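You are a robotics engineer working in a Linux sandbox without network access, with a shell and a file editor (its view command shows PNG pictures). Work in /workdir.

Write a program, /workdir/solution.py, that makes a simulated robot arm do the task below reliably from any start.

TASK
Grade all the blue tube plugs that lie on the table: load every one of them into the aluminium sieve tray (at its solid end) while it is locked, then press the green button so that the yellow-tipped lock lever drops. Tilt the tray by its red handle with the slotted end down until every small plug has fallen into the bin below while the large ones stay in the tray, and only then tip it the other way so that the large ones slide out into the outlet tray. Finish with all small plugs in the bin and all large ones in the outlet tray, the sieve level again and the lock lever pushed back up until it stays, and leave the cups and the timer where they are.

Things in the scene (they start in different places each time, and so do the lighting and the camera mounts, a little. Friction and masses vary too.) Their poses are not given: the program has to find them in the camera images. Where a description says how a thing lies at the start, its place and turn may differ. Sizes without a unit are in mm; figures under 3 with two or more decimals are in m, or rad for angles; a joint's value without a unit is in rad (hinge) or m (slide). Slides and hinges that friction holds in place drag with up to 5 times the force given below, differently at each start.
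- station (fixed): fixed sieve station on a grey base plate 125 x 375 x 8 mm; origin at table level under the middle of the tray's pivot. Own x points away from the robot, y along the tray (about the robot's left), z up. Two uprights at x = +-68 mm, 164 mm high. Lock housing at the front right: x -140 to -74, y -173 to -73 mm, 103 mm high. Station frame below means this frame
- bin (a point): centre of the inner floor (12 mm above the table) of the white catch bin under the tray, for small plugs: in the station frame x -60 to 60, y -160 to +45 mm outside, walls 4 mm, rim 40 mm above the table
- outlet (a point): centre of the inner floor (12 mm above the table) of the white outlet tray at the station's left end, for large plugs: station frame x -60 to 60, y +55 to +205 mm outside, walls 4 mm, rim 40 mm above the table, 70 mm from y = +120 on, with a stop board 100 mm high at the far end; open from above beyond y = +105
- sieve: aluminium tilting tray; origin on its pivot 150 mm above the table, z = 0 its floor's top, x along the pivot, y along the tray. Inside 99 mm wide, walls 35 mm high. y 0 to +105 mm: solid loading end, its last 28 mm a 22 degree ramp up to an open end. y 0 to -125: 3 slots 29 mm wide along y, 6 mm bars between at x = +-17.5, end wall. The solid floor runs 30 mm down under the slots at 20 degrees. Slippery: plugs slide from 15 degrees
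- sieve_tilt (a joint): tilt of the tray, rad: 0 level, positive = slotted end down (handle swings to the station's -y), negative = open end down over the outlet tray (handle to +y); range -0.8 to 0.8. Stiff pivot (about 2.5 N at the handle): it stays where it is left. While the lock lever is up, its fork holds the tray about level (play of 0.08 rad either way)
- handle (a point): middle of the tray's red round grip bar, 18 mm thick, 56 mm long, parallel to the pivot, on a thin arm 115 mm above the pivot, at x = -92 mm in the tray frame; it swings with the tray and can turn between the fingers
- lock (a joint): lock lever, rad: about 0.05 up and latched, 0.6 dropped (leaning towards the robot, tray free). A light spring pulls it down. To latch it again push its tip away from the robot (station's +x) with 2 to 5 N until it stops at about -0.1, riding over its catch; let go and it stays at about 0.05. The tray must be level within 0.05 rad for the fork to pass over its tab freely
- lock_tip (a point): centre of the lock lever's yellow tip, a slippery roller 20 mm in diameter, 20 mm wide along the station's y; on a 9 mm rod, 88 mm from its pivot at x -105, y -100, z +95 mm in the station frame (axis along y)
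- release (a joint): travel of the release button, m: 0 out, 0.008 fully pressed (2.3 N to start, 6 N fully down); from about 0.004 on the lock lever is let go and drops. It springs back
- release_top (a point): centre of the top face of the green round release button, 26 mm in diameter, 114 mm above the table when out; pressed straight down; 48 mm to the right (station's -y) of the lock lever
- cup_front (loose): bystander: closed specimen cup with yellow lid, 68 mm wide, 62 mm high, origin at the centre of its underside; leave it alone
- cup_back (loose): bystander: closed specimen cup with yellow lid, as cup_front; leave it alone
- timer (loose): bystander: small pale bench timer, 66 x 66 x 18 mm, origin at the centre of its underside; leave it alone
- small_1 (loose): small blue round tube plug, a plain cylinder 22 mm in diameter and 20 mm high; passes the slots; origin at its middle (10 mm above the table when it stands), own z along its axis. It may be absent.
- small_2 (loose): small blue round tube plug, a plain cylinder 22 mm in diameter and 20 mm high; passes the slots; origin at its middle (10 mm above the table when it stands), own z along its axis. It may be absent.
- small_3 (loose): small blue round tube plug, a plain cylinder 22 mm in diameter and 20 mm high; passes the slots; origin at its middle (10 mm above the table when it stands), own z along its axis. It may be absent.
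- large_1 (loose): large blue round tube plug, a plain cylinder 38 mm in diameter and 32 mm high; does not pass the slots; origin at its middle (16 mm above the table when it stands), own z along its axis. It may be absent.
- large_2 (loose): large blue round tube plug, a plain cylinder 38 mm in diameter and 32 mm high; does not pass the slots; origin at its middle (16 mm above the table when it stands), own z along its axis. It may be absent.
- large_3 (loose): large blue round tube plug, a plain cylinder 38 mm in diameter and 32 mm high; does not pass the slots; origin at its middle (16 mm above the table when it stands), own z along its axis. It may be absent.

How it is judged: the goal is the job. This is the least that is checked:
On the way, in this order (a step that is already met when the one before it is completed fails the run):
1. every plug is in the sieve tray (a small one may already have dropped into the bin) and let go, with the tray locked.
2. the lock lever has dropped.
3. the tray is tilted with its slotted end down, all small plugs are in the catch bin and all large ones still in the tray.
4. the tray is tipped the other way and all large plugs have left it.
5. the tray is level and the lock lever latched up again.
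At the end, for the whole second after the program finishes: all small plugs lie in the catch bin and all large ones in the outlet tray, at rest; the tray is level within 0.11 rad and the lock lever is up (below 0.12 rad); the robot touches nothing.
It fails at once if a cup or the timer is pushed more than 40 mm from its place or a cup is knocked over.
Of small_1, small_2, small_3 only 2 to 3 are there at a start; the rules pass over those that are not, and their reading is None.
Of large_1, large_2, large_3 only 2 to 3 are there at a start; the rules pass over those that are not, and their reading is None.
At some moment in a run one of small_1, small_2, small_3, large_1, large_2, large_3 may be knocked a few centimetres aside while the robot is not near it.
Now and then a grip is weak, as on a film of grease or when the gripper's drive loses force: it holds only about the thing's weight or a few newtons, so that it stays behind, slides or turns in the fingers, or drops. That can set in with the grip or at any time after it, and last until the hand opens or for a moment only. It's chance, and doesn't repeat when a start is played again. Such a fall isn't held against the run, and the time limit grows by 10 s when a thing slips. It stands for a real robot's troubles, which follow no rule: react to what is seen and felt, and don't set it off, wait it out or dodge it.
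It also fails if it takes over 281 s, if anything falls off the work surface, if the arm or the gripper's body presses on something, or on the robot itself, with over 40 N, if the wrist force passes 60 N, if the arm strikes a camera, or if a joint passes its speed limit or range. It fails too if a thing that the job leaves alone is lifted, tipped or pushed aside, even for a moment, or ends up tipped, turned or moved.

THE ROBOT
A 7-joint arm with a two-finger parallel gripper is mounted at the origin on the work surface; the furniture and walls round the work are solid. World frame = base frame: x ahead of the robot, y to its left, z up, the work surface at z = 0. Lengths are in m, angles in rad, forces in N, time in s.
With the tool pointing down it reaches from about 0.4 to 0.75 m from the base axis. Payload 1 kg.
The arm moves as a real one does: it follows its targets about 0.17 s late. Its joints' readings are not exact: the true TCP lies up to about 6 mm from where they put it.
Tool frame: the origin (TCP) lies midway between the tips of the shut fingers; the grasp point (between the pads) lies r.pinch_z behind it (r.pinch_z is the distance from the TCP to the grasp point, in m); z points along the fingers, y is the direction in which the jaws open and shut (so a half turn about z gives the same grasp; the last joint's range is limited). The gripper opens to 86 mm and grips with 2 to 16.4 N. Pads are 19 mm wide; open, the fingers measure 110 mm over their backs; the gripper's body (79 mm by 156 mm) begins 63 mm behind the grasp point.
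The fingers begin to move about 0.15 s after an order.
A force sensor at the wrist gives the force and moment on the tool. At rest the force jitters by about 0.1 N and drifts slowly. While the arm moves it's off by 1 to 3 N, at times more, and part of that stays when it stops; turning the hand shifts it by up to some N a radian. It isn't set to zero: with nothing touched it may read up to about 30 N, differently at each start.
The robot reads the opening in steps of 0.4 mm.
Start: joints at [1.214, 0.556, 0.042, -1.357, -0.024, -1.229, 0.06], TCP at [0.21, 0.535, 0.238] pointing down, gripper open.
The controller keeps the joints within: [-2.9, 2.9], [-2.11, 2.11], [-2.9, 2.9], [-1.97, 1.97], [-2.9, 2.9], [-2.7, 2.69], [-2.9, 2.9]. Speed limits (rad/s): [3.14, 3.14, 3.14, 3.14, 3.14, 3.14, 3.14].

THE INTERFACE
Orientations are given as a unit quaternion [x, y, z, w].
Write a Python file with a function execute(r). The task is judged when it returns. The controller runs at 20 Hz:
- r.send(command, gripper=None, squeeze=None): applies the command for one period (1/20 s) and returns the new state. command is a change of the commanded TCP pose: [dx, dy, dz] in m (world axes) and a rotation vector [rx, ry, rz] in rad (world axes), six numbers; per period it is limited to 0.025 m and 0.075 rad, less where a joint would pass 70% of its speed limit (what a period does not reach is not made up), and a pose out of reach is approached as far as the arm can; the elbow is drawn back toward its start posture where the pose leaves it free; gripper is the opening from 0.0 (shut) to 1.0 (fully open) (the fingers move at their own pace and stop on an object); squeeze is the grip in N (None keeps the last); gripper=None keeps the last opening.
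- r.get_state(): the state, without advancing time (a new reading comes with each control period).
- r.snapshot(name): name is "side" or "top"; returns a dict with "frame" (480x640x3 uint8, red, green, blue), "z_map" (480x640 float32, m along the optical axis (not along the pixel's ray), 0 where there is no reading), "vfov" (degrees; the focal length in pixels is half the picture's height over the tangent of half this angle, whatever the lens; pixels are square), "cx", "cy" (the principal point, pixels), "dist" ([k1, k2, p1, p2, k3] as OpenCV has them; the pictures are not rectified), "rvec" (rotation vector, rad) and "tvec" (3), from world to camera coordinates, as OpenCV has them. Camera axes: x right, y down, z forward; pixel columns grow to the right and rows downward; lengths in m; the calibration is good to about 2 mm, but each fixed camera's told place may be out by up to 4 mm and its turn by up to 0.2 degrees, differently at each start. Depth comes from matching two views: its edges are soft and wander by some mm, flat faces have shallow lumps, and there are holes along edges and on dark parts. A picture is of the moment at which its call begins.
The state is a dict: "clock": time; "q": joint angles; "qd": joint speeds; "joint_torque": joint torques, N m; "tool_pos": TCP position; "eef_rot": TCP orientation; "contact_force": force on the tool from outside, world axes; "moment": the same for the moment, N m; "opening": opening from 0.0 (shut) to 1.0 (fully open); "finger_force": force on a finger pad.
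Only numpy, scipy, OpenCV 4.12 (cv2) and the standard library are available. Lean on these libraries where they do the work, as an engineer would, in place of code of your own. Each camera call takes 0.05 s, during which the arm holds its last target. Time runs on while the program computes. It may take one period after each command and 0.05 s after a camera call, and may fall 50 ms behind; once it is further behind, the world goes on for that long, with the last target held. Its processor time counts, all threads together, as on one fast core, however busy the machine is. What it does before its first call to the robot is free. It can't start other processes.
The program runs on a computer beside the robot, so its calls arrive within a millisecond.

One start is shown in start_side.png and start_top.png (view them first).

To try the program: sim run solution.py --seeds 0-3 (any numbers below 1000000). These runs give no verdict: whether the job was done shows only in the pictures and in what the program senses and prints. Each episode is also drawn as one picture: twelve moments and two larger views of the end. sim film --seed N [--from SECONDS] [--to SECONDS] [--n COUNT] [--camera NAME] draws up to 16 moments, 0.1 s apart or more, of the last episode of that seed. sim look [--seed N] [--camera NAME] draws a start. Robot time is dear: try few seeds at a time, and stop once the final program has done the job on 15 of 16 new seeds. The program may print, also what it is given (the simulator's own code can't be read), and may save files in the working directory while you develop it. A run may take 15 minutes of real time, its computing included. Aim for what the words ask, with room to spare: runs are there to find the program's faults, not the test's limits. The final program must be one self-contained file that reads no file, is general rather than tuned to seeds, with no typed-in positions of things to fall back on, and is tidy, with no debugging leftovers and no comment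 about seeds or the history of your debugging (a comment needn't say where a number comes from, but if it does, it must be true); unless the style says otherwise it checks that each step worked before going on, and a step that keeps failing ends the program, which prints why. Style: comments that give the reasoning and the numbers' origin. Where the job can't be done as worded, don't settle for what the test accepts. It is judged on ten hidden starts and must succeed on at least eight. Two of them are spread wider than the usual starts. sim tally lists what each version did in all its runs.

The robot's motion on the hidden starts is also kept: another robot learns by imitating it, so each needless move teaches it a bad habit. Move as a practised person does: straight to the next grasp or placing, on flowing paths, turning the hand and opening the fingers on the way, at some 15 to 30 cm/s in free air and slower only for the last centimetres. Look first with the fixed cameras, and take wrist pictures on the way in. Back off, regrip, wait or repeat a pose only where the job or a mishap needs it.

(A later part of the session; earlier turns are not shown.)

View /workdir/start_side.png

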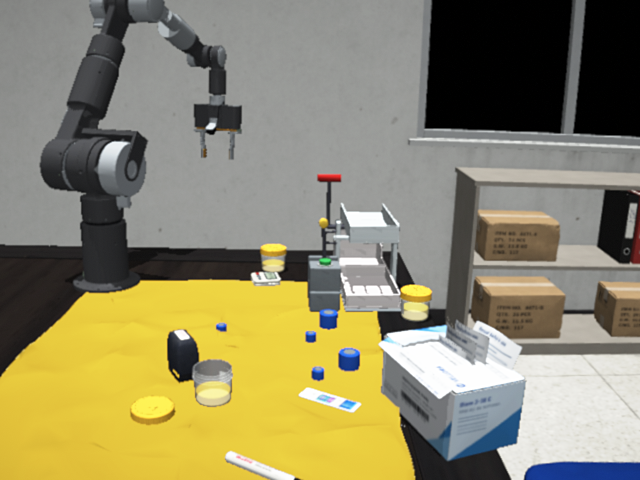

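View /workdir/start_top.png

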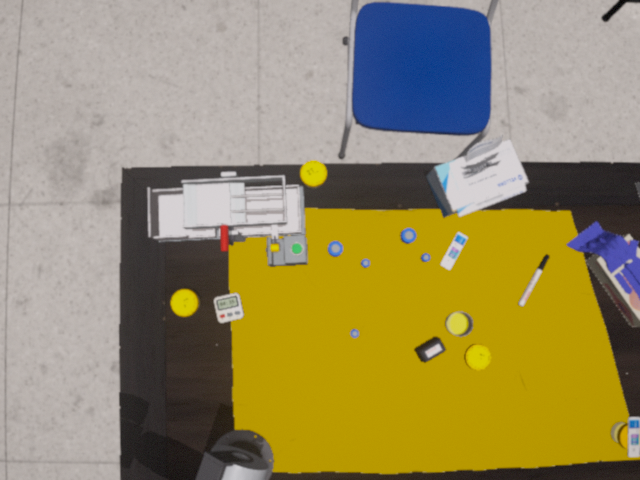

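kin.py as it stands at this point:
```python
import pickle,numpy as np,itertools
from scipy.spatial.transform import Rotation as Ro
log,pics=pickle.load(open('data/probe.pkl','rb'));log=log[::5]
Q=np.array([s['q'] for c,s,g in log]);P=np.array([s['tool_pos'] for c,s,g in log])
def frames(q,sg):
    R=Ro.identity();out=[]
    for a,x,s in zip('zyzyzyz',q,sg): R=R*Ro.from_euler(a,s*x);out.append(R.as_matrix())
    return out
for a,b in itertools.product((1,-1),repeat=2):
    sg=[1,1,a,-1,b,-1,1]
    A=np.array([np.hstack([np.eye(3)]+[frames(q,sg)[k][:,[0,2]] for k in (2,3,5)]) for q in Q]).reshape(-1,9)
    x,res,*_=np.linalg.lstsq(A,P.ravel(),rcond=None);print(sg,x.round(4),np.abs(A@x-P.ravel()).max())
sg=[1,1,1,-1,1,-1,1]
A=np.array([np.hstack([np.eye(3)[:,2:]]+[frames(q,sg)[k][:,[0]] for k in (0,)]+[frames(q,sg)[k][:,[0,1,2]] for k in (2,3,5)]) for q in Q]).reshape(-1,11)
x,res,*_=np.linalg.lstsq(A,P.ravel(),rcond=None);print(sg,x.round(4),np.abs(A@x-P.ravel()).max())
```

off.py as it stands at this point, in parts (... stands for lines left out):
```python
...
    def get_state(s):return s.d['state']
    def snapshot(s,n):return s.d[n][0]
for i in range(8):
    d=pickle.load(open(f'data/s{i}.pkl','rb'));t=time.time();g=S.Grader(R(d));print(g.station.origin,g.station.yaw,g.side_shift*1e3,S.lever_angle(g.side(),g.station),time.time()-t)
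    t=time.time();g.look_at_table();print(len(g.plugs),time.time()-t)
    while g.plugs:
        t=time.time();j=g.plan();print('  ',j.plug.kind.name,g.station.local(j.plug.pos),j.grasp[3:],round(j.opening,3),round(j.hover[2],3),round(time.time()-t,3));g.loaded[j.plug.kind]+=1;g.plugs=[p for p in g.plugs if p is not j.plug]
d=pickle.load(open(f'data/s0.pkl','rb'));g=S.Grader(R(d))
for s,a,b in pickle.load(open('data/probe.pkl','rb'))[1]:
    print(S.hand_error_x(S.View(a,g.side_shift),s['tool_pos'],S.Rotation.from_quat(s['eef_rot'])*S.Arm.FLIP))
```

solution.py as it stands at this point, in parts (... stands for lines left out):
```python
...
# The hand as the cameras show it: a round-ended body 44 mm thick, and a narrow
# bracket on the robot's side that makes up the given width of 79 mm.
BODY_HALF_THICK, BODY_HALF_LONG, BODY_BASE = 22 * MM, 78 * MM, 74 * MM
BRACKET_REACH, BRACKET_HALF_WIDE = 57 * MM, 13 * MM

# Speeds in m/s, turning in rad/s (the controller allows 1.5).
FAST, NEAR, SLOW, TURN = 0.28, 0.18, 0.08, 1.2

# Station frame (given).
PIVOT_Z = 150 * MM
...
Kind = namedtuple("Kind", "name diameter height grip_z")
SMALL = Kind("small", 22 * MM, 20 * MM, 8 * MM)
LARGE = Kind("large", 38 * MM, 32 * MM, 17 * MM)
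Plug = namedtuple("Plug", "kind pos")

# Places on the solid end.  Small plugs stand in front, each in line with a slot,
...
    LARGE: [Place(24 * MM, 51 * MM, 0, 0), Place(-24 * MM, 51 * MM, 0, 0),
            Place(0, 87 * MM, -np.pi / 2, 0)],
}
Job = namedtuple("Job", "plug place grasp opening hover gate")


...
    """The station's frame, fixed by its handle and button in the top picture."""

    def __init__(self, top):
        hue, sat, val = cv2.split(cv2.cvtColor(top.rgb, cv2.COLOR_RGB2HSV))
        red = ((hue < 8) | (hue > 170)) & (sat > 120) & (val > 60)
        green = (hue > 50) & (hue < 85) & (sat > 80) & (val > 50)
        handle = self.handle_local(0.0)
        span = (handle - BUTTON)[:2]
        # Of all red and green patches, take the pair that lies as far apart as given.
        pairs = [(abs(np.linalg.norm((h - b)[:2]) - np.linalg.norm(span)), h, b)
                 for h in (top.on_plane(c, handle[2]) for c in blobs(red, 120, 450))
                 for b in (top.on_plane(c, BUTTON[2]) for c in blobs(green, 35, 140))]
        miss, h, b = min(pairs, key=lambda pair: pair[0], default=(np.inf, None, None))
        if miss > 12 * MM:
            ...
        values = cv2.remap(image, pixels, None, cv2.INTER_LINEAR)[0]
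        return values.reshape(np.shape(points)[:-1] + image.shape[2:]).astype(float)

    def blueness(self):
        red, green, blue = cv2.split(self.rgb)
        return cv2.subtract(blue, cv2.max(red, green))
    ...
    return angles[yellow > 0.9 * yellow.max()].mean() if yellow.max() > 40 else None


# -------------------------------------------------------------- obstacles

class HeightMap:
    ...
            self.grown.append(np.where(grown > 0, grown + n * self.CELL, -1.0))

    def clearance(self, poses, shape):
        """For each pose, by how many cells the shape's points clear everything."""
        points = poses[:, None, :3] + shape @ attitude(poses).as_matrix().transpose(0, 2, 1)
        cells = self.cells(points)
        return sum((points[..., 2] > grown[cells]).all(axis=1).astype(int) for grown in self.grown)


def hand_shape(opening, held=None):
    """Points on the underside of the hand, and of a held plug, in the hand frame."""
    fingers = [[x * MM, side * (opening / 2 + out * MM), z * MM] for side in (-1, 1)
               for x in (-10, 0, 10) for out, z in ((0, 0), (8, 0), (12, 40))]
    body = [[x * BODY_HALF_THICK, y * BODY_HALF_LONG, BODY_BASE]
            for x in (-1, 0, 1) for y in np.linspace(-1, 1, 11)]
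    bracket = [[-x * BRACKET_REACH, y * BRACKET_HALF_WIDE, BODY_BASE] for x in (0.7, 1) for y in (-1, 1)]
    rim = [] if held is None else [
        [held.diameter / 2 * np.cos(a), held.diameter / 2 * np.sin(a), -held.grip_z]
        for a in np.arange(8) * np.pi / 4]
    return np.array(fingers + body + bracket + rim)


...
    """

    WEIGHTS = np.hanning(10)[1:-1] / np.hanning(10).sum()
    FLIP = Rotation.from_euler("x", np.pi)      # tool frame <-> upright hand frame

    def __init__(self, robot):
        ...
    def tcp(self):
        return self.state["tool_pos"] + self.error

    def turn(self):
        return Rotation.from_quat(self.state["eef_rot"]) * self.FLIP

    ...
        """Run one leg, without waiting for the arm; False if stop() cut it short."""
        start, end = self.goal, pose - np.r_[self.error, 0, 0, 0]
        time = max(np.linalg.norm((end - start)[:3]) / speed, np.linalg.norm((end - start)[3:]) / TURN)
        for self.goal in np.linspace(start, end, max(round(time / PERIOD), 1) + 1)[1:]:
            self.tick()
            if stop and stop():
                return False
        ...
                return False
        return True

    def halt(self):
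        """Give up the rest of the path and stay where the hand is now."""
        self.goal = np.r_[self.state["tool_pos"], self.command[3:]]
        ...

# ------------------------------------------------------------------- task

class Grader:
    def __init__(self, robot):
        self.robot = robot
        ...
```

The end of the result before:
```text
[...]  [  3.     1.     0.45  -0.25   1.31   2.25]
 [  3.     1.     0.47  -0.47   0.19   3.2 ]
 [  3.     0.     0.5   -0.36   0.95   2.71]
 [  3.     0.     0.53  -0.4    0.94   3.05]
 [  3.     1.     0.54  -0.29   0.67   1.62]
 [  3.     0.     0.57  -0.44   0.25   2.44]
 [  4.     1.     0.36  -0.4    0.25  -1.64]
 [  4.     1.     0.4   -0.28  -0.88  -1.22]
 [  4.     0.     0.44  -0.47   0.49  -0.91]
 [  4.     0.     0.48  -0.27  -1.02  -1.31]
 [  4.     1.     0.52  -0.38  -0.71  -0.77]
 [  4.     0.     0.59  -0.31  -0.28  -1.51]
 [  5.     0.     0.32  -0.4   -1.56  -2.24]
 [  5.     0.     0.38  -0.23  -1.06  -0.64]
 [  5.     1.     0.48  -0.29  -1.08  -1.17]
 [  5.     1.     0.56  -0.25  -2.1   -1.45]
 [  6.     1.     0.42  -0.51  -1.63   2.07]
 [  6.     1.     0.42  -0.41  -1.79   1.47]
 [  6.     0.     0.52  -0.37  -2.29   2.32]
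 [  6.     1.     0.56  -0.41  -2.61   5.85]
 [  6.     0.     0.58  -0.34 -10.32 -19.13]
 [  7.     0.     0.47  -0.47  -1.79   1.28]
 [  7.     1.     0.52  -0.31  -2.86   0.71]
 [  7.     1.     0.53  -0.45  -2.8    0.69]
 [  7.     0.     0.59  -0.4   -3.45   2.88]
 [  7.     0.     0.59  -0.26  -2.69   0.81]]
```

```bash
cd /workdir; cat > kin.py <<'E'
import pickle,numpy as np,itertools
from scipy.spatial.transform import Rotation as Ro
np.set_printoptions(precision=4,suppress=True,linewidth=150)
log=pickle.load(open('data/r_711be6.pkl','rb'))[0][::6]
Q=np.array([s['q'] for c,g,s in log]);P=np.array([s['tool_pos'] for c,g,s in log]);O=Ro.from_quat([s['eef_rot'] for c,g,s in log])
def frames(sg):
    R=Ro.identity(len(Q));out=[]
    for a,x,s in zip('zyzyzyz',Q.T,sg): R=R*Ro.from_euler(a,s*x);out.append(R)
    return out
res=[]
for s in itertools.product((1,-1),repeat=5):
    sg=(1,1)+s;D=frames(sg)[-1].inv()*O;res.append(((D*D.mean().inv()).magnitude().max(),sg))
print(sorted(res)[:3]);sg=min(res)[1];F=frames(sg)
A=np.concatenate([np.tile(np.eye(3),(len(Q),1,1))]+[f.as_matrix() for f in F],2).reshape(-1,24)
x=np.linalg.lstsq(A,P.ravel(),rcond=1e-6)[0];print(x.reshape(-1,3),np.abs(A@x-P.ravel()).max())
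E
python3 kin.py
```

```text
[(np.float64(9.669228149542702e-16), (1, 1, 1, -1, 1, -1, 1)), (np.float64(0.6271693350991013), (1, 1, -1, -1, 1, -1, 1)), (np.float64(1.0404096911835712), (1, 1, 1, -1, -1, -1, 1))]
[[-0.     -0.      0.1411]
 [-0.      0.0471  0.1411]
 [-0.      0.0471  0.2266]
 [ 0.     -0.0363  0.2266]
 [ 0.     -0.0363  0.1759]
 [-0.     -0.023   0.1759]
 [-0.     -0.023   0.1546]
 [-0.      0.      0.1546]] 1.2212453270876722e-15
```

```bash
cd /workdir; cp solution.py v1.py; python3 - <<'E'
s=open('solution.py').read()
def rep(a,b):
    global s
    assert s.count(a)==1,a
    s=s.replace(a,b)
def between(a,b,new):
    global s
    i=s.index(a);j=s.index(b,i) if b else len(s)
    s=s[:i]+new+s[j:]
rep('''BRACKET_REACH, BRACKET_HALF_WIDE = 57 * MM, 13 * MM
''','''BRACKET_REACH, BRACKET_HALF_WIDE = 57 * MM, 13 * MM
# Fitted to the joint readings: the wrist, 309 mm behind the TCP, can be 453 to
# 805 mm from the shoulder.  REACH keeps some room from both ends.
SHOULDER, WRIST_BEHIND, REACH = 282 * MM * UP, 309 * MM, (0.465, 0.79)
''')
rep('''Plug = namedtuple("Plug", "kind pos")''','''Plug = namedtuple("Plug", "kind pos lying")
LYING_GRIP_Z = 7 * MM       # below the axis of either size, so the jaws cannot ride off it''')
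rep('''Job = namedtuple("Job", "plug place grasp opening hover gate")''','''Job = namedtuple("Job", "plug place grasp opening")

# Tray tilts.  Plugs slide from 0.26 on the floor and from 0.65 on the ramp; the stops are at 0.8.
SIEVE_TILT, DUMP_TILT = 0.5, -0.72
LEVEL = 0.035               # the fork passes freely within 0.05
GRIP_DEPTH = 14 * MM        # fingertips past the handle's axis
# Leaning the hand towards the robot on the handle keeps the wrist out of the
# top camera's view of the tray.
HANDLE_LEAN = -0.25''')
rep('''        hue, sat, val = cv2.split(cv2.cvtColor(top.rgb, cv2.COLOR_RGB2HSV))
        red = ((hue < 8) | (hue > 170)) & (sat > 120) & (val > 60)
        green = (hue > 50) & (hue < 85) & (sat > 80) & (val > 50)
        handle =''','''        handle =''')
rep("blobs(red, 120, 450)","blobs(top.red(), 120, 450)")
rep("blobs(green, 35, 140)","blobs(top.green(), 35, 140)")
between("    def blueness(self):","# -------------------------------------------------------------- obstacles",'''    def hsv(self):
        return cv2.split(cv2.cvtColor(self.rgb, cv2.COLOR_RGB2HSV))

    def red(self):
        hue, sat, val = self.hsv()
        return ((hue < 8) | (hue > 170)) & (sat > 120) & (val > 50)

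    def green(self):
        hue, sat, val = self.hsv()
        return (hue > 50) & (hue < 85) & (sat > 80) & (val > 50)

    def blue(self):
        """Seen from above, a plug's blue exceeds its red and green by 60 to 90."""
        red, green, blue = cv2.split(self.rgb)
        return (cv2.subtract(blue, cv2.max(red, green)) > 20).astype(np.uint8)

    def cloud(self, mask=True):
        rows, cols = np.nonzero((self.depth > 0) & mask)
        if not len(rows):
            return np.empty((0, 3))
        return self.centre + self.rays(np.c_[cols, rows]) * self.depth[rows, cols, None]


def side_shift(side, marks):
    """Shift of the side camera that brings it in line with the top one.

    marks are pairs of a colour mask and the point where the top camera has that thing.
    """
    shifts = [point - side.on_plane(centre, point[1], axis=1)
              for mask, point in marks for centre in blobs(mask, 40, 600)]
    shifts = [shift for shift in shifts if np.linalg.norm(shift) < 18 * MM]
    if not shifts:
        raise Failure("the two cameras do not agree on where things are")
    return np.median(shifts, axis=0)


def find_plugs(top, mask, base_z=0.0):
    """Plug-sized patches of the mask, each with its outline in pixels."""
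    found = []
    for contour in cv2.findContours(mask, cv2.RETR_EXTERNAL, cv2.CHAIN_APPROX_SIMPLE)[0]:
        hull = cv2.convexHull(contour)
        moments = cv2.moments(hull)
        if moments["m00"] < 15:
            continue
        centre = np.array([moments["m10"], moments["m01"]]) / moments["m00"]
        scale = top.pixel_size(top.on_plane(centre, base_z + LARGE.height / 2))
        narrow, wide = (np.sort(cv2.minAreaRect(hull)[1]) + 1.5) * scale
        if 14 * MM < narrow and wide < 52 * MM and wide < 1.6 * narrow:
            kind = LARGE if narrow + wide > SMALL.diameter + LARGE.diameter else SMALL
            # A standing plug shows a grey spot in the middle of its top.
            lying = cv2.getRectSubPix(mask.astype(np.float32), (2, 2), tuple(centre)).mean() > 0.9
            # The lit top face outweighs the dark side in the patch.
            x, y, _ = top.on_plane(centre, base_z + 0.75 * kind.height)
            found.append((Plug(kind, np.array([x, y, base_z + kind.height / 2]), lying), hull))
    return found


def hand_error_x(side, tcp, turn):
    """How far along x the hand's dark body really is from where tcp puts it, or None.

    Scans outwards across its +x edge (a cable blurs the other one) at eight
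    heights.  Dark things behind it spoil some scans, so most must agree.
    """
    end = np.sign(turn.apply([0, 1, 0]) @ side.rot[0]) * (BODY_HALF_LONG - BODY_HALF_THICK)
    spine = tcp + turn.apply([[0, end, h] for h in np.linspace(95, 137, 8) * MM])
    outward = np.cross(spine[0] - side.centre, turn.apply(UP))
    edge = spine + BODY_HALF_THICK * outward / np.linalg.norm(outward)
    steps = np.arange(-16, 20.1, 0.5) * MM
    found = []
    for scan in side.sample(side.rgb, edge[:, None] + steps[:, None] * [1, 0, 0]).mean(axis=2):
        dark = scan[:6].mean()
        rise = np.argmax(scan > dark + 30)
        if dark < 90 and 0 < rise < len(scan) - 10:
            half = (dark + scan[rise:rise + 10].max()) / 2
            found.append(steps[np.argmax(scan > half)] - 0.25 * MM)
    if len(found) > 4 and np.sum(np.abs(found - np.median(found)) < 2 * MM) > 4:
        return np.median(found)
    return None


def held_plug_base(side, expected, kind):
    """Middle of the held plug's base in the side picture, or None if it is not clear."""
    scale = side.pixel_size(expected)
    half = int((kind.diameter / 2 + 14 * MM) / scale)
    left, high = side.project(expected + kind.height / 2 * UP)[0].astype(int) - half
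    rows, cols = np.nonzero(side.blue()[high:high + 2 * half + 1, left:left + 2 * half + 1])
    if len(rows) < 12 or rows.max() == 2 * half:
        return None
    # The near finger hides the middle; the lowest rows show the full width.
    cols = cols[rows > rows.max() - 4]
    if abs((np.ptp(cols) + 1) * scale - kind.diameter) > 6 * MM:
        return None
    pixel = (left + (cols.min() + cols.max()) / 2, high + rows.max() + 0.5)
    x, _, _ = side.on_plane(pixel, expected[1], axis=1)
    _, _, z = side.on_plane(pixel, expected[1] - kind.diameter / 2, axis=1)     # the near rim is lowest
    return np.array([x, expected[1], z])


def lever_angle(side, station):
    """The lever angle at which the yellow tip is seen, or NaN."""
    angles = np.arange(-0.2, 0.8, 0.01)
    tips = station.world([station.lever_local(a) for a in angles])
    disc = np.array([[x, 0, z] for x in range(-9, 10, 3) for z in range(-9, 10, 3)
                     if np.hypot(x, z) < 10]) * MM
    colour = side.sample(side.rgb, tips[:, None] + disc)
    yellow = np.clip(colour[..., :2].min(axis=-1) - colour[..., 2], 0, None).mean(axis=1)
    return angles[yellow > 0.9 * yellow.max()].mean() if yellow.max() > 40 else np.nan


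def tray_tilt(top, station):
    """The tilt at which the red handle is seen from above, or NaN."""
    tilts = np.arange(-0.9, 0.9, 0.005)
    bar = np.array([[HANDLE_X + x * MM, 0, HANDLE_ARM] for x in range(-24, 25, 3)])
    points = np.einsum("tij,pj->tpi", Rotation.from_euler("x", tilts).as_matrix(), bar) + PIVOT_Z * UP
    red = top.sample(top.red().astype(np.float32), station.world(points)).mean(axis=1)
    return tilts[red > 0.7 * red.max()].mean() if red.max() > 0.4 else np.nan


class TrayView:
    """The top picture's blue, resampled onto the tray at half a large plug's height."""

    CELL = 2 * MM
    XS, YS = np.arange(-70, 71, 2) * MM, np.arange(-146, 127, 2) * MM

    def __init__(self, top, station, tilt):
        self.grid = np.stack(np.meshgrid(self.XS, self.YS, indexing="ij"), -1)
        flat = np.c_[self.grid.reshape(-1, 2), np.full(self.grid[..., 0].size, LARGE.height / 2)]
        points = station.world(station.tray_local(flat, tilt))
        self.blue = top.sample(top.blue().astype(np.float32), points).reshape(self.grid.shape[:2])
        # Plugs in the bin and outlet show too, but lie 50 mm or more further down.
        pixels = np.rint(top.project(points)).astype(int)
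        depth = top.depth[pixels[:, 1], pixels[:, 0]]
        below = np.where(depth > 0, depth - (points - top.centre) @ top.rot[2], np.nan)
        self.below = below.reshape(self.blue.shape)

    def distance(self, xy):
        return np.linalg.norm(self.grid - xy, axis=-1)

    def in_tray(self, mask):
        below = self.below[mask & np.isfinite(self.below)]
        print("DBG blob", self.grid[mask].mean(axis=0).round(3), mask.sum(), len(below), np.percentile(below, [25, 50, 75]).round(3) if len(below) else None)
        return len(below) > 0 and np.median(below) < 35 * MM

    def count(self):
        """How many large plugs, and how many patches of small ones, are in the tray."""
        blue = self.blue.copy()
        radius = np.hypot(*np.mgrid[-8:9, -8:9]) * self.CELL
        ring = ((radius > 11 * MM) & (radius < 16 * MM)).astype(np.float32)     # blue on any large plug
        large = 0
        rest = blue > 0.5
        while True:
            match = cv2.filter2D(blue, -1, ring / ring.sum(), borderType=cv2.BORDER_CONSTANT)
            if match.max() < 0.72:
                break
            best = np.unravel_index(match.argmax(), match.shape)
            close = (match > 0.95 * match.max()) & (self.distance(self.grid[best]) < 8 * MM)
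            distance = self.distance(self.grid[close].mean(axis=0))
            print("DBG ring", match.max().round(2), end=" ")
            large += self.in_tray((distance < 16 * MM) & (self.blue > 0.5))
            blue[distance < 17 * MM] = 0
            rest[distance < 25 * MM] = False    # half a toppled plug's diagonal
        n, labels, stats, _ = cv2.connectedComponentsWithStats(rest.astype(np.uint8))
        # A small plug covers some 70 cells.
        small = sum(self.in_tray(labels == i) for i in range(1, n) if stats[i, cv2.CC_STAT_AREA] > 30)
        return large, small

    def room(self):
        """Distance from each cell to the nearest plug."""
        return cv2.distanceTransform((self.blue < 0.5).astype(np.uint8), cv2.DIST_L2, 5) * self.CELL

    def free_place(self, place, kind):
        """The planned place or, if a stray plug is on it, the roomiest one on the solid end."""
        room = self.room()
        if room.flat[self.distance([place.x, place.y]).argmin()] > kind.diameter / 2 - 3 * MM:
            return place
        x, y = self.grid[..., 0], self.grid[..., 1]
        allowed = (np.abs(x) < 44 * MM - kind.diameter / 2) & (y > 10 * MM) & (y < 88 * MM)
        allowed &= (y > 40 * MM) | (x > 12 * MM)        # the bracket must miss the handle
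        best = np.unravel_index(np.where(allowed, room, -1).argmax(), room.shape)
        return Place(*self.grid[best], 0, 0)


''')
rep('''        """For each pose, by how many cells the shape's points clear everything."""
        points = poses[:, None, :3] + shape @ attitude(poses).as_matrix().transpose(0, 2, 1)
        cells = self.cells(points)
        return sum((points[..., 2] > grown[cells]).all(axis=1).astype(int) for grown in self.grown)
''','''        """For each pose, by how many cells the shape's points clear everything; 0 if out of reach."""
        turns = attitude(poses).as_matrix()
        points = poses[:, None, :3] + shape @ turns.transpose(0, 2, 1)
        cells = self.cells(points)
        clear = sum((points[..., 2] > grown[cells]).all(axis=1).astype(int) for grown in self.grown)
        stretch = np.linalg.norm(poses[:, :3] + WRIST_BEHIND * turns[:, :, 2] - SHOULDER, axis=1)
        return clear * ((stretch > REACH[0]) & (stretch < REACH[1]))

    def route(self, high, grasp, shape):
        """The two corners of the shortest clear path from the carrying height down to a grasp.

        Seen from above the path is straight: level to a knee, sloping to a hover, then vertical.
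        """
        routes = [(at_height(high + share * (grasp - high), high[2]), at_height(grasp, z))
                  for share in np.arange(0, 0.9, 0.125) for z in np.arange(70 * MM, CARRY_Z, 30 * MM)]
        routes.sort(key=lambda r: np.linalg.norm(np.diff([high, *r, grasp], axis=0)[:, :3], axis=1).sum())
        for knee, hover in routes:
            if self.clearance(np.linspace(knee, hover, 20), shape).min() == self.LEVELS:
                return knee, hover
        return at_height(grasp, CARRY_Z), at_height(grasp, CARRY_Z - 50 * MM)
''')
rep('''def hand_shape(opening, held=None):
    """Points on the underside of the hand, and of a held plug, in the hand frame."""''','''def hand_shape(opening, held_radius=0.0, held_depth=0.0):
    """Points on the underside of the hand, and of a held plug, in the hand frame."""''')
between("    rim = [] if held","    return np.array(fingers",'''    rim = [[held_radius * np.cos(a), held_radius * np.sin(a), -held_depth] for a in np.arange(8) * np.pi / 4]
''')
rep('''    FLIP = Rot''','''    LAG = 0.35      # from the goal point to the hand: half the mean's span and the arm's own 0.17 s
    FLIP = Rot''')
rep('''    def halt(self):''','''    def arrive(self, pose, speed, direction, limit):
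        """Move to the pose and come to rest; halts and returns False on a force along direction."""
        touched, touching = self.pushed(direction, limit), self.pushed(direction, 2.0)
        for _ in range(2):
            if not (self.move(pose, speed, touched) and self.wait(self.LAG, touched)):
                self.halt()
                return False
            drift = np.r_[self.state["tool_pos"] - self.command[:3], 0, 0, 0]
            if np.linalg.norm(drift) < 5 * MM or touching():
                break
            # The controller does not make up what it clips, so take up its real target.
            print("DBG drift", drift)
            self.command = self.command + drift
            self.halt()
        return True

    def halt(self):''')
between("class Grader:",None,'''class Zone:
    """The plugs' patch or the station: side camera and arm err differently in each."""

    def __init__(self, shift):
        self.shift = shift
        self.errors_x = []


class Grader:
    def __init__(self, robot):
        self.robot = robot
        self.arm = Arm(robot)
        top = self.top()
        self.station = station = Station(top)
        self.plugs, self.printed_blue = self.first_look(top)
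        self.total = {kind: sum(plug.kind == kind for plug in self.plugs) for kind in PLACES}
        print(f"found {self.total[SMALL]} small and {self.total[LARGE]} large plugs")
        if not all(2 <= n <= 3 for n in self.total.values()):
            raise Failure("there should be two or three plugs of each size")

        side = View(robot.snapshot("side"))
        # From the side the button is a short cylinder with its middle 5 mm below the top.
        self.at_station = Zone(side_shift(side, [(side.red(), station.world(station.handle_local(0.0))),
                                                 (side.green(), station.world(BUTTON - 5 * MM * UP))]))
        blue = side.blue()
        self.at_table = Zone(side_shift(side, [(blue, plug.pos) for plug in self.plugs]))
        self.errors_y = []

        self.heights = HeightMap(top, station, self.plugs)
        self.placed = {SMALL: 0, LARGE: 0}
        self.last_set = None        # where the arm believes it left the last plug
        self.tilt = 0.0

    # ---- looking

    def top(self):
        return View(self.robot.snapshot("top"))

    def side(self, zone):
        return View(self.robot.snapshot("side"), zone.shift)

    def lever(self):
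        return lever_angle(self.side(self.at_station), self.station)

    def on_table(self, top, plug):
        """False for plugs seen within the outline of the tray, the bin or the outlet."""
        pixel = top.project(plug.pos)[0]
        x, y, _ = self.station.local(top.on_plane(pixel, PIVOT_Z + SMALL.height))
        in_tray = abs(x) < 52 * MM and -128 * MM < y < 105 * MM
        x, y, _ = self.station.local(plug.pos)
        in_bins = abs(x) < 60 * MM and -160 * MM < y < 205 * MM
        return not (in_tray or in_bins) and 0.25 < np.hypot(*plug.pos[:2]) < 0.85

    def first_look(self, top):
        """The plugs, and a mask of all other blue, which is ignored from then on.

        Blue print is told from a plug by its white surround or its hue (plugs
        measure 108 to 115, the printed cyan 101 to 105).
        """
        blue, hue = top.blue(), top.hsv()[0]
        white = top.rgb.min(axis=2) > 110
        plugs, other = [], blue.copy()
        for plug, hull in find_plugs(top, blue):
            inside = cv2.fillConvexPoly(np.zeros_like(blue), hull, 1)
            surround = cv2.dilate(inside, np.ones((9, 9))) > cv2.dilate(inside, np.ones((5, 5)))
            if self.on_table(top, plug) and np.median(hue[inside & blue > 0]) > 106 and white[surround].mean() < 0.3:
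                plugs.append(plug)
                other[inside > 0] = 0
        return plugs, cv2.dilate(other, np.ones((3, 3)))

    def look_at_table(self):
        top = self.top()
        mask = top.blue() & (1 - self.printed_blue)
        self.plugs = [plug for plug, _ in find_plugs(top, mask) if self.on_table(top, plug)]

    def watch_table(self):
        """After a mishap, look until no plug is rolling (for at most 6 s)."""
        self.look_at_table()
        for _ in range(15):
            before = self.plugs
            self.arm.wait(0.35)
            self.look_at_table()
            if len(before) == len(self.plugs) and all(
                    min(np.linalg.norm(plug.pos - old.pos) for old in before) < 1.5 * MM for plug in self.plugs):
                return

    def look_at_tray(self):
        """With the arm at the table, see what is in the tray and where the last plug stands."""
        top = self.top()
        if self.last_set is not None:
            # The jaws centred it on the true TCP, so it shows the arm's error along y.
            for plug, _ in find_plugs(top, top.blue(), PIVOT_Z):
                miss = plug.pos - self.last_set
                if np.linalg.norm(miss[:2]) < 15 * MM:
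                    self.errors_y.append(miss @ self.station.rot[:, 1])
                    print("DBG set miss", (miss * 1e3).round(1), (self.station.local(plug.pos) * 1e3).round(1))
            self.last_set = None
        return TrayView(top, self.station, self.tilt)

    def enter(self, zone):
        """Use the arm's error as known so far for this zone."""
        errors_x = zone.errors_x or self.at_table.errors_x or [0.0]
        self.arm.error = np.array([np.median(errors_x), np.median(self.errors_y or [0.0]), 0.0])

    def look_at_hand(self, zone):
        side = self.side(zone)
        error = hand_error_x(side, self.arm.state["tool_pos"], self.arm.turn())
        if error is not None:
            zone.errors_x.append(error)
        self.enter(zone)
        print("DBG err", zone is self.at_table and "table" or "tray", error and round(error * 1e3, 1), (self.arm.error * 1e3).round(1))
        return side

    # ---- loading

    def grasp_for(self, plug):
        """Score and job for the best grasp on this plug, or None if there is no room."""
        kind = plug.kind
        place = PLACES[kind][min(self.placed[kind], 2)]
        self.heights.set_plugs([other for other in self.plugs if other is not plug])
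        # Round plugs can be gripped at any yaw: take the clearest grasp that needs
        # least turning.  Extra lean and narrow jaws are for tight corners.
        yaws = np.radians(np.arange(-135, 91, 15))
        options = [(yaw, extra) for extra in (0, 0.2, -0.2, 0.45, -0.45) for yaw in yaws
                   if place.lean + extra < 0.65]
        pos = np.r_[plug.pos[:2], LYING_GRIP_Z if plug.lying else kind.grip_z]
        grasps = np.array([make_pose(pos, self.station.yaw + yaw, place.lean + extra) for yaw, extra in options])
        effort = np.array([0.5 * abs(yaw) + 0.3 * abs(yaw - place.yaw) + 6 * abs(extra) for yaw, extra in options])
        width = np.hypot(kind.diameter, kind.height) if plug.lying else kind.diameter
        best = None
        for spare, penalty in ((28 * MM, 0.0), (16 * MM, 1.8)):
            clear = self.heights.clearance(grasps, hand_shape(width + spare))
            score = np.where(clear > 0, clear - effort - penalty, -np.inf)
            if clear.any() and (best is None or score.max() > best[0]):
                best = score.max(), Job(plug, place, grasps[score.argmax()], width + spare)
        return best

    def plan(self):
        """The next job: small plugs before large, easy grasps first, then far before near."""
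        for kind in (SMALL, LARGE):
            choices = [c for c in (self.grasp_for(plug) for plug in self.plugs if plug.kind == kind) if c]
            if choices:
                _, job = max(choices, key=lambda c: c[0] + np.hypot(*c[1].plug.pos[:2]))
                self.heights.set_plugs([other for other in self.plugs if other is not job.plug])
                return job
        if self.plugs:
            raise Failure(f"no room to grip the plug at {self.plugs[0].pos[:2].round(3)}")
        return None

    def pick(self, job):
        """From the carrying height, grip the plug; returns its width in the jaws, or None."""
        arm, kind = self.arm, job.plug.kind
        arm.fingers(job.opening)
        self.enter(self.at_table)
        knee, hover = self.heights.route(arm.pose(), job.grasp, hand_shape(job.opening))
        arm.move(knee, FAST)
        arm.move(hover, FAST)
        self.look_at_hand(self.at_table)
        arm.move(at_height(job.grasp, kind.height + 15 * MM), NEAR)
        if not arm.arrive(job.grasp, SLOW, UP, 8.0):
            print("the fingers met something on the way down")
            return None
        width = arm.close()
        print("DBG grip", round(arm.state["clock"], 1), kind.name, job.plug.lying, round(width * 1e3, 1), (self.station.local(job.grasp[:3]) * 1e3).round(), job.grasp[3:].round(2), hover[2].round(2))
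        if width < 0.6 * kind.diameter:
            print(f"missed the {kind.name} plug")
            return None
        return width

    def carry(self, job, width):
        """Take the gripped plug to its place; False if it is lost on the way."""
        arm, station, kind = self.arm, self.station, job.plug.kind

        def lost():
            return arm.opening() < 0.6 * width

        place = self.look_at_tray().free_place(job.place, kind)
        over = station.pose([place.x, place.y, CARRY_Z], place.yaw, place.lean)
        knee, hover = self.heights.route(over, job.grasp, hand_shape(width, kind.diameter / 2, job.grasp[2]))
        arm.move(hover, NEAR)
        self.enter(self.at_station)
        arm.move(knee, FAST)
        if lost() or not (arm.move(over, FAST, lost) and arm.wait(0.1, lost)):
            return False

        # The plug may sit off centre or have slid: aim its base, not the TCP.
        side = self.look_at_hand(self.at_station)
        hang = -job.grasp[2] * UP
        base = held_plug_base(side, arm.tcp() + hang, kind)
        if base is not None:
            hang = base - arm.tcp()
        print("DBG hang", base is not None, (hang * 1e3).round(1), place is job.place)
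        # Let go 4 mm above the floor, which rises at 22 degrees from y = 77 mm.
        floor = max(place.y + kind.diameter / 2 - 77 * MM, 0) * np.tan(np.radians(22))
        down = np.r_[station.world([place.x, place.y, PIVOT_Z + floor + 4 * MM]) - hang, over[3:]]
        arm.move(at_height(down, down[2] + 25 * MM), NEAR)
        seated = arm.arrive(down, SLOW, UP, 5.0)
        if not seated:
            print("DBG touched", station.local(arm.tcp()))
        held = not lost()
        if held:
            arm.fingers(arm.opening() + 7 * MM)
            arm.wait(0.25)
            self.placed[kind] += 1
            self.plugs = [plug for plug in self.plugs if plug is not job.plug]
            if seated and place.yaw == 0 and not job.plug.lying:
                self.last_set = arm.state["tool_pos"] + hang
        arm.move(over, NEAR)
        return held

    def lookout(self, job):
        """A pose on the way to the job from which the arm hides none of the plugs' patch."""
        if job is None:
            return self.station.pose([-50 * MM, -90 * MM, CARRY_Z], roll=0.2)
        here = self.arm.pose()
        share = (self.station.local(here[:3])[1] + 110 * MM) / np.linalg.norm((job.grasp - here)[:2])
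        return at_height(here + np.clip(share, 0, 1) * (job.grasp - here), CARRY_Z)

    def stand_back(self, local):
        """Rise, move to a point of the station frame and see where the plugs come to rest."""
        arm = self.arm
        arm.move(at_height(arm.pose(), CARRY_Z), NEAR)
        arm.move(self.station.pose([*local, CARRY_Z]), FAST)
        arm.wait(arm.LAG)
        self.watch_table()

    def come_in(self):
        """From the start, swing past the handle on the robot's side."""
        arm, job = self.arm, self.plan()
        arm.fingers(job.opening)
        turn = job.grasp[3:] - arm.goal[3:]
        for x, y, share in ((-175, 120, 0.5), (-165, -110, 0.8)):
            arm.move(np.r_[self.station.world(np.array([x, y, 250]) * MM), job.grasp[3:] - (1 - share) * turn], FAST)
        self.look_at_table()

    def load(self):
        """Carry plugs to the tray until none is left on the table."""
        arm, mishaps = self.arm, 0
        while (job := self.plan()) is not None:
            width = self.pick(job)
            if width is not None and self.carry(job, width):
                job = self.plan()
                arm.fingers(job.opening if job else 0.0)
                arm.move(self.lookout(job), FAST)
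                self.look_at_table()        # as late as possible: a plug may have been knocked aside
                continue
            if width is not None:
                print(f"lost the {job.plug.kind.name} plug", "DBG", arm.state["clock"])
            mishaps += 1
            if mishaps > 8:
                raise Failure("cannot get the plugs into the tray")
            arm.fingers(job.opening)
            self.stand_back([-20 * MM, -40 * MM])
            if len(self.plugs) + sum(self.placed.values()) < sum(self.total.values()):
                self.stand_back([-20 * MM, -330 * MM])
                if not self.plugs:
                    self.stand_back([-20 * MM, -40 * MM])

    # ---- lock

    def button_pose(self, height):
        """Shut fingers with their lowest edge this far above the button.

        The hand rolls to the right so that its body stays above the lever's tip.
        """
        return self.station.pose(BUTTON + np.array([0, 5 * MM, 3 * MM + height]), roll=0.47)

    def reach_button(self):
        arm = self.arm
        arm.fingers(0.0)
        self.enter(self.at_station)
        arm.move(self.button_pose(80 * MM), FAST)
        arm.move(self.button_pose(12 * MM), NEAR)
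        arm.wait(0.2)

    def all_loaded(self):
        """From over the button the whole tray is in view."""
        top = self.top()
        self.tilt = np.nan_to_num(tray_tilt(top, self.station))
        large, _ = TrayView(top, self.station, self.tilt).count()
        print("DBG loaded", large, _, self.tilt)
        return large >= self.total[LARGE]

    def unlock(self):
        arm = self.arm
        for force in (7.5, 10.0, 13.0):     # fully down at 6 N; the sensor is up to 3 N off
            arm.arrive(self.button_pose(-14 * MM), 0.035, UP, force)
            print("DBG press", arm.state["clock"], (self.station.local(arm.tcp()) - BUTTON).round(4))
            arm.wait(0.15)
            arm.move(self.button_pose(60 * MM), NEAR)
            arm.fingers(50 * MM)
            arm.move(self.station.pose([HANDLE_X, -70 * MM, 0.295], lean=HANDLE_LEAN / 2, roll=0.1), FAST)
            if self.lever() > 0.4:
                return
            print("the lever has not dropped")
            self.reach_button()
        raise Failure("the button does not release the lever")

    def lever_pose(self, angle, back=0.0):
        """Shut fingers with their side on the lever's tip, or that far short of it.

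        Tip and finger are each 10 mm to the contact; the fingers end 10 mm below it.
        The roll keeps the body off the handle and the elbow off its limit.
        """
        return self.station.pose(Station.lever_local(angle) - [20 * MM + back, -3 * MM, 10 * MM], lean=0.1, roll=0.3)

    def reach_lever(self):
        """From beside the handle, go round behind the dropped tip."""
        arm = self.arm
        arm.fingers(0.0)
        arm.move(self.lever_pose(0.6, 18 * MM) + np.r_[self.station.rot @ [0, 20 * MM, 30 * MM], 0, 0, 0], FAST)
        arm.move(self.lever_pose(0.6, 15 * MM), NEAR)
        arm.wait(0.15)

    def latch(self, beyond):
        """Push the lever to its stop.  The arm yields about 1 mm per N, so aiming beyond sets the force."""
        arm, back = self.arm, -self.station.rot[:, 0]
        blocked = arm.pushed(back, 10.0)
        if (arm.move(self.lever_pose(0.35), SLOW, blocked) and arm.move(self.lever_pose(0.1), SLOW, blocked)
                and arm.move(self.lever_pose(-0.1, -beyond), 0.05, blocked) and arm.wait(0.45, blocked)):
            pass
        else:
            arm.halt()
            print("DBG blocked")
        print("DBG latch", arm.state["clock"], self.station.local(arm.tcp()).round(4), self.lever())
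        arm.move(self.lever_pose(0.05, 40 * MM) + np.r_[15 * MM * UP, 0, 0, 0], NEAR)
        arm.wait(0.5)
        angle = self.lever()
        print("DBG lever", angle)
        return angle < 0.11

    # ---- tilting

    def handle_pose(self, tilt, clear=0.0):
        """The hand turns with the tray, so that the fingertips miss the handle's arm."""
        local = Station.tray_local([HANDLE_X, 0, HANDLE_ARM - GRIP_DEPTH + clear], tilt)
        turn = Rotation.from_euler("zyx", [0, HANDLE_LEAN, tilt])
        axis = turn.apply(UP)
        swing = np.cross(UP, axis) / np.hypot(*axis[:2]) * np.arccos(axis[2])
        yaw = (Rotation.from_rotvec(swing).inv() * turn).as_rotvec()[2]
        # Leaning moves the pads back along the bar; shift them to its middle again.
        local[0] -= GRIP_DEPTH * np.tan(HANDLE_LEAN)
        return np.r_[self.station.world(local), self.station.yaw + yaw, (self.station.rot @ swing)[:2]]

    def felt_tilt(self):
        """The tilt as told by where the fingers hold the bar."""
        _, y, z = self.station.local(self.arm.tcp() + self.arm.turn().apply(GRIP_DEPTH * UP))
        return np.arctan2(-y, z - PIVOT_Z)

    def grip_handle(self):
        arm = self.arm
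        arm.fingers(50 * MM)
        arm.move(self.handle_pose(self.tilt, 48 * MM), FAST)
        arm.move(self.handle_pose(self.tilt, 20 * MM), NEAR)
        if not arm.arrive(self.handle_pose(self.tilt), SLOW, UP, 10.0):
            return False
        if abs(arm.close() - HANDLE_THICK) > 4 * MM:
            return False
        # The stiff pivot has drawn the hand onto the bar, whose place is known.
        print("DBG handle", arm.state["clock"], self.felt_tilt() - self.tilt)
        arm.error = arm.error + self.station.rot[:, 1] * (self.felt_tilt() - self.tilt) * HANDLE_ARM * np.cos(self.tilt)
        return True

    def swing(self, target, rate):
        """Turn the held tray to the target; False if the handle escapes.

        The pivot drags with up to 12 N and the arm yields about 1 mm per N, so the
        hand must be aimed ahead of the tray.  That lead is measured on the way.
        """
        arm, aim = self.arm, self.felt_tilt()
        way = np.sign(target - aim)
        aims = deque([aim] * round(arm.LAG / PERIOD), round(arm.LAG / PERIOD))
        lead = 0.0
        for _ in range(round((abs(target - aim) / rate + 3.0) / PERIOD)):
            if arm.opening() < HANDLE_THICK / 2:
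                return False
            # A weak grip is prised open, which leaves the bar behind the hand.
            self.tilt = self.felt_tilt() - way * max(arm.opening() - HANDLE_THICK, 0) / 2 / HANDLE_ARM
            if way * (target - self.tilt) < 0.012:
                break
            lead += 0.3 * (aims[0] - self.tilt - lead)
            if abs(lead) > 0.45:
                break
            aim += np.clip(target + lead - aim, -rate * PERIOD, rate * PERIOD)
            aims.append(aim)
            arm.move(self.handle_pose(aim), FAST)
        print("DBG swing", round(arm.state["clock"], 2), target, round(self.tilt, 3), round(lead, 3))
        arm.move(self.handle_pose(self.felt_tilt()), FAST)      # stop pushing
        return abs(target - self.tilt) < 0.1

    def let_go(self):
        """Open the fingers and slide them off the bar's near end."""
        arm = self.arm
        arm.fingers(50 * MM)
        arm.wait(0.25)
        local = Station.tray_local([HANDLE_X - 60 * MM, 0, HANDLE_ARM - GRIP_DEPTH], self.tilt)
        arm.move(self.station.pose(local, roll=self.tilt), NEAR)

    def regrip(self):
        """Step back from the handle, see where it is and grip it again."""
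        arm = self.arm
        for _ in range(3):
            arm.fingers(FULL_OPENING)
            arm.move(at_height(arm.pose(), 0.3), NEAR)
            arm.move(self.station.pose([-170 * MM, -130 * MM, 0.3]), FAST)
            arm.wait(arm.LAG)
            self.tilt = tray_tilt(self.top(), self.station)
            if np.isnan(self.tilt):
                raise Failure("cannot see the handle")
            self.enter(self.at_station)
            arm.move(at_height(self.handle_pose(self.tilt, 48 * MM), 0.3), FAST)
            if self.grip_handle():
                return
        raise Failure("cannot grip the handle")

    def tilt_to(self, target, rate):
        for _ in range(3):
            if self.swing(target, rate):
                return
            print("the tray has not followed the hand")
            self.regrip()
        raise Failure("the tray does not turn")

    def empty_tray(self, tilt, shake, done, what):
        """Tilt until done(large, small) holds for what is seen in the tray, rocking it if need be."""
        for attempt in range(4):
            if attempt:
                print(f"{what}; rocking the tray")
                self.tilt_to(shake, 0.9)
            self.tilt_to(tilt, 0.9 if attempt else 0.55)
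            for _ in range(3):
                self.arm.wait(0.35)
                counts = TrayView(self.top(), self.station, self.felt_tilt()).count()
                print("DBG counts", counts, self.felt_tilt())
                if done(*counts):
                    return
        raise Failure(what)

    def run(self):
        self.come_in()
        for _ in range(3):
            self.load()
            self.reach_button()
            if self.all_loaded():
                break
            self.stand_back([-20 * MM, -40 * MM])
        else:
            raise Failure("a large plug is neither in the tray nor to be found on the table")
        self.unlock()

        if not self.grip_handle():
            self.regrip()
        # Rocking back to -0.35 sends the plugs as far as the ramp but not over it.
        self.empty_tray(SIEVE_TILT, 0.1, lambda large, small: small == 0, "a small plug stays in the tray")
        self.empty_tray(DUMP_TILT, -0.2, lambda large, small: large + small == 0, "a large plug stays in the tray")

        for attempt in range(3):
            self.tilt_to(0.0, 0.8)
            self.let_go()
            self.reach_lever()
            tilt = tray_tilt(self.top(), self.station)
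            print("DBG level", tilt)
            if abs(tilt) < LEVEL and self.latch((4 + 3 * attempt) * MM):
                self.top()
                print("done")
                return
            print("the tray is not level or the lever has not latched")
            self.regrip()
        raise Failure("cannot latch the lever")


def execute(r):
    try:
        Grader(r).run()
    except Failure as failure:
        print("stopped:", failure)
''')
rep('''    def turn(self):''','''    def pose(self):
        """The goal point, in the working frame."""
        return self.goal + np.r_[self.error, 0, 0, 0]

    def turn(self):''')
rep('''        for self.goal in np.linspace(start, end, max(round(time / PERIOD), 1) + 1)[1:]:
''','''        for self.goal in np.linspace(start, end, max(round(time / PERIOD), 1) + 1)[1:]:
''')
open('solution.py','w').write(s)
E
cat > off.py <<'E'
import pickle,time,numpy as np,solution as S
np.set_printoptions(precision=3,suppress=True,linewidth=150)
class R:
    def __init__(s,d):s.d=d
    def get_state(s):return s.d['state']
    def snapshot(s,n):return s.d[n][0]
for i in range(8):
    d=pickle.load(open(f'data/s{i}.pkl','rb'));t=time.time();g=S.Grader(R(d));print(g.at_station.shift*1e3,g.at_table.shift*1e3,g.lever(),S.tray_tilt(g.top(),g.station),time.time()-t)
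    while g.plugs:
        t=time.time();j=g.plan();t1=time.time();p=j.place;over=g.station.pose([p.x,p.y,S.CARRY_Z],p.yaw,p.lean)
        k,h=g.heights.route(over,j.grasp,S.hand_shape(j.plug.kind.diameter,j.plug.kind.diameter/2,j.grasp[2]))
        print('  ',j.plug.kind.name,j.plug.lying,g.station.local(j.plug.pos),j.grasp[3:],round(j.opening,3),g.station.local(k[:3])[:2],round(h[2],3),round(t1-t,3),round(time.time()-t1,3));g.placed[j.plug.kind]+=1;g.plugs=[p for p in g.plugs if p is not j.plug]
log,pics=pickle.load(open('data/r_711be6.pkl','rb'));st=S.Station(S.View(pics[0][2]))
for n,s,d,f in pics:
    if n=='top' and s['clock']>40:
        t=time.time();V=S.View(d);tl=S.tray_tilt(V,st);print(s['clock'],tl,S.TrayView(V,st,np.nan_to_num(tl)).count(),time.time()-t)
g=S.Grader(R(pickle.load(open(f'data/s0.pkl','rb'))))
for t in(-.7,0,.5):
    p=g.handle_pose(t);print(g.station.local(p[:3]),g.station.rot.T@S.attitude(p).apply([0,1,0]),g.station.local(p[:3]+S.attitude(p).apply([0,0,.014])),S.Station.handle_local(t))
E
python3 off.py
```

```text
found 2 small and 3 large plugs
[ 1.769 -0.    -0.276] [ 2.636  0.    -0.795] 0.045000000000000207 -0.009999999999999232 0.1134181022644043
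   small False [ 0.03  -0.395  0.01 ] [-0.121  0.     0.   ] 0.05 [ 0.03  -0.141] 0.07 0.008 0.002
   small False [-0.073 -0.233  0.01 ] [-0.644  0.09   0.12 ] 0.05 [-0.045 -0.141] 0.13 0.004 0.004
   large False [-0.068 -0.442  0.016] [-0.121  0.     0.   ] 0.066 [-0.011 -0.134] 0.07 0.009 0.002
   large False [-0.141 -0.504  0.016] [-0.121  0.     0.   ] 0.066 [-0.068 -0.157] 0.07 0.007 0.002
   large False [-0.148 -0.279  0.016] [-0.121  0.     0.   ] 0.066 [-0.093 -0.142] 0.07 0.004 0.003
found 2 small and 2 large plugs
[-8.57  -0.     2.498] [-5.781  0.     3.937] 0.0400000000000002 0.0025000000000007794 0.09241199493408203
   small False [-0.108 -0.422  0.01 ] [0.108 0.    0.   ] 0.05 [-0.021 -0.151] 0.07 0.006 0.002
   small False [-0.146 -0.457  0.01 ] [ 0.108 -0.016  0.149] 0.05 [-0.037 -0.105] 0.07 0.004 0.002
   large False [-0.228 -0.48   0.016] [0.108 0.    0.   ] 0.066 [-0.07  -0.148] 0.07 0.007 0.002
   large False [-0.279 -0.438  0.016] [0.108 0.    0.   ] 0.066 [-0.12  -0.132] 0.07 0.003 0.002
found 2 small and 3 large plugs
[ 4.056 -0.    -2.711] [ 3.796  0.    -2.968] 0.0400000000000002 -0.012499999999999234 0.08955574035644531
   small False [-0.228 -0.363  0.01 ] [-0.103  0.     0.   ] 0.05 [-0.066 -0.129] 0.07 0.007 0.002
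   small False [-0.137 -0.248  0.01 ] [ 0.683 -0.095  0.116] 0.05 [-0.086 -0.151] 0.1 0.004 0.004
   large False [ 0.015 -0.429  0.016] [-0.103  0.     0.   ] 0.066 [ 0.02  -0.189] 0.07 0.009 0.002
   large False [ 0.01  -0.27   0.016] [-0.103  0.     0.   ] 0.066 [ 0.002 -0.19 ] 0.07 0.006 0.004
   large False [-0.125 -0.484  0.016] [-0.103  0.     0.   ] 0.066 [-0.063 -0.199] 0.07 0.003 0.002
found 3 small and 3 large plugs
[-0.739 -0.     2.53 ] [-2.111  0.     0.263] 0.02500000000000019 -0.002499999999999225 0.09396696090698242
   small False [-0.009 -0.416  0.01 ] [-0.279  0.     0.   ] 0.05 [ 0.016 -0.148] 0.07 0.011 0.002
   small False [-0.054 -0.38   0.01 ] [-0.279  0.041  0.144] 0.05 [-0.02  -0.135] 0.07 0.006 0.002
   small False [-0.081 -0.334  0.01 ] [-0.017  0.008  0.45 ] 0.05 [-0.056 -0.161] 0.07 0.003 0.002
   large False [-0.114 -0.443  0.016] [-0.017  0.     0.   ] 0.066 [-0.028 -0.134] 0.07 0.008 0.002
   large False [-0.044 -0.263  0.016] [-0.279  0.     0.   ] 0.066 [-0.039 -0.184] 0.07 0.006 0.004
   large False [-0.129 -0.231  0.016] [1.03 0.   0.  ] 0.066 [-0.097 -0.152] 0.13 0.003 0.005
found 3 small and 3 large plugs
[-3.503 -0.    -0.865] [-3.48   0.     0.597] 0.0400000000000002 7.771561172376096e-16 0.0950157642364502
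   small False [ 0.    -0.308  0.01 ] [-0.103  0.     0.   ] 0.05 [ 0.016 -0.148] 0.07 0.009 0.002
   small False [-0.132 -0.486  0.01 ] [-0.103  0.015  0.149] 0.05 [-0.033 -0.112] 0.07 0.007 0.002
   small False [-0.116 -0.285  0.01 ] [-0.103  0.046  0.448] 0.05 [-0.073 -0.136] 0.1 0.003 0.003
   large False [-0.06  -0.387  0.016] [-0.103  0.     0.   ] 0.066 [-0.018 -0.168] 0.07 0.009 0.002
   large False [-0.215 -0.422  0.016] [-0.103  0.     0.   ] 0.066 [-0.12  -0.186] 0.07 0.006 0.002
   large False [-0.186 -0.304  0.016] [-0.103  0.     0.   ] 0.066 [-0.116 -0.157] 0.07 0.003 0.002
found 2 small and 2 large plugs
[ 0.97  -0.    -4.785] [ 2.074  0.    -3.271] 0.0400000000000002 -0.002499999999999225 0.08846521377563477
   small False [-0.275 -0.432  0.01 ] [0.212 0.    0.   ] 0.05 [-0.084 -0.155] 0.07 0.007 0.002
   small False [-0.224 -0.258  0.01 ] [-0.05   0.007  0.15 ] 0.05 [-0.14  -0.157] 0.07 0.004 0.003
   large False [-0.041 -0.268  0.016] [-0.05  0.    0.  ] 0.066 [-0.025 -0.188] 0.07 0.006 0.004
   large False [-0.119 -0.313  0.016] [-0.05  0.    0.  ] 0.066 [-0.083 -0.177] 0.07 0.003 0.003
found 2 small and 3 large plugs
[-3.488  0.    -2.257] [-1.911  0.    -3.875] 0.0400000000000002 -0.009999999999999232 0.08666062355041504
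   small False [-0.08  -0.359  0.01 ] [-0.031  0.     0.   ] 0.05 [-0.011 -0.127] 0.07 0.006 0.003
   small False [-0.021 -0.331  0.01 ] [ 0.493 -0.071  0.132] 0.05 [-0.01  -0.159] 0.07 0.004 0.002
   large False [-0.033 -0.398  0.016] [-0.031  0.     0.   ] 0.066 [-0.004 -0.173] 0.07 0.008 0.002
   large False [-0.167 -0.505  0.016] [-0.031  0.     0.   ] 0.066 [-0.078 -0.158] 0.07 0.006 0.002
   large False [-0.173 -0.399  0.016] [-0.031  0.     0.   ] 0.066 [-0.086 -0.156] 0.07 0.003 0.002
found 3 small and 2 large plugs
[ 3.353  0.    -0.792] [ 5.418  0.    -1.477] 0.0400000000000002 -0.002499999999999225 0.08807039260864258
   small False [ 0.005 -0.425  0.01 ] [-0.056  0.     0.   ] 0.05 [ 0.021 -0.152] 0.07 0.009 0.002
   small False [-0.113 -0.502  0.01 ] [-0.056  0.008  0.15 ] 0.05 [-0.028 -0.117] 0.07 0.006 0.001
   small False [-0.   -0.29  0.01] [-0.056  0.025  0.449] 0.05 [-0.016 -0.139] 0.1 0.003 0.003
   large False [-0.051 -0.478  0.016] [-0.056  0.     0.   ] 0.066 [-0.004 -0.147] 0.07 0.006 0.002
   large False [-0.067 -0.343  0.016] [-0.056  0.     0.   ] 0.066 [-0.046 -0.146] 0.07 0.004 0.002
DBG ring 1.0 DBG blob [0.006 0.081] 139 139 [-0.03  -0.027 -0.025]
DBG blob [-0.022  0.057] 135 99 [-0.023 -0.02  -0.015]
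DBG blob [0.031 0.057] 119 74 [-0.025 -0.022 -0.017]
40.6583 -0.004999999999999227 (np.int64(1), np.int64(2)) 0.012668848037719727
DBG ring 1.0 DBG blob [-0.02   0.051] 146 146 [-0.023 -0.022 -0.019]
DBG ring 1.0 DBG blob [0.029 0.051] 151 151 [-0.022 -0.02  -0.018]
DBG ring 1.0 DBG blob [0.006 0.081] 143 142 [-0.029 -0.027 -0.024]
DBG blob [0.002 0.009] 94 94 [-0.008 -0.006 -0.001]
DBG blob [0.033 0.016] 97 97 [-0.007 -0.003  0.001]
41.0083 -0.009999999999999232 (np.int64(3), np.int64(2)) 0.011137008666992188
DBG blob [-0.001 -0.063] 139 88 [0.018 0.038 0.063]
47.6583 nan (0, np.int64(0)) 0.006647586822509766
DBG ring 0.77 DBG blob [-0.025  0.113] 160 160 [0.031 0.037 0.041]
51.0083 -0.7199999999999999 (np.int64(0), 0) 0.008100509643554688
DBG blob [-0.055 -0.14 ] 59 57 [0.153 0.158 0.162]
DBG blob [ 0.024 -0.107] 55 50 [0.078 0.119 0.144]
53.6583 -0.1649999999999994 (0, np.int64(0)) 0.008862733840942383
DBG blob [-0.055 -0.14 ] 61 59 [0.152 0.156 0.159]
DBG blob [-0.033  0.106] 31 29 [0.058 0.077 0.095]
DBG blob [ 0.024 -0.107] 53 38 [0.122 0.139 0.144]
56.7083 -0.15749999999999936 (0, np.int64(0)) 0.009618759155273438
found 2 small and 3 large plugs
[-0.088  0.065  0.227] [ 0.     0.765 -0.644] [-0.092  0.074  0.238] [-0.092  0.074  0.238]
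[-0.088 -0.     0.251] [0. 1. 0.] [-0.092 -0.     0.265] [-0.092  0.     0.265]
[-0.088 -0.048  0.239] [0.    0.878 0.479] [-0.092 -0.055  0.251] [-0.092 -0.055  0.251]
```

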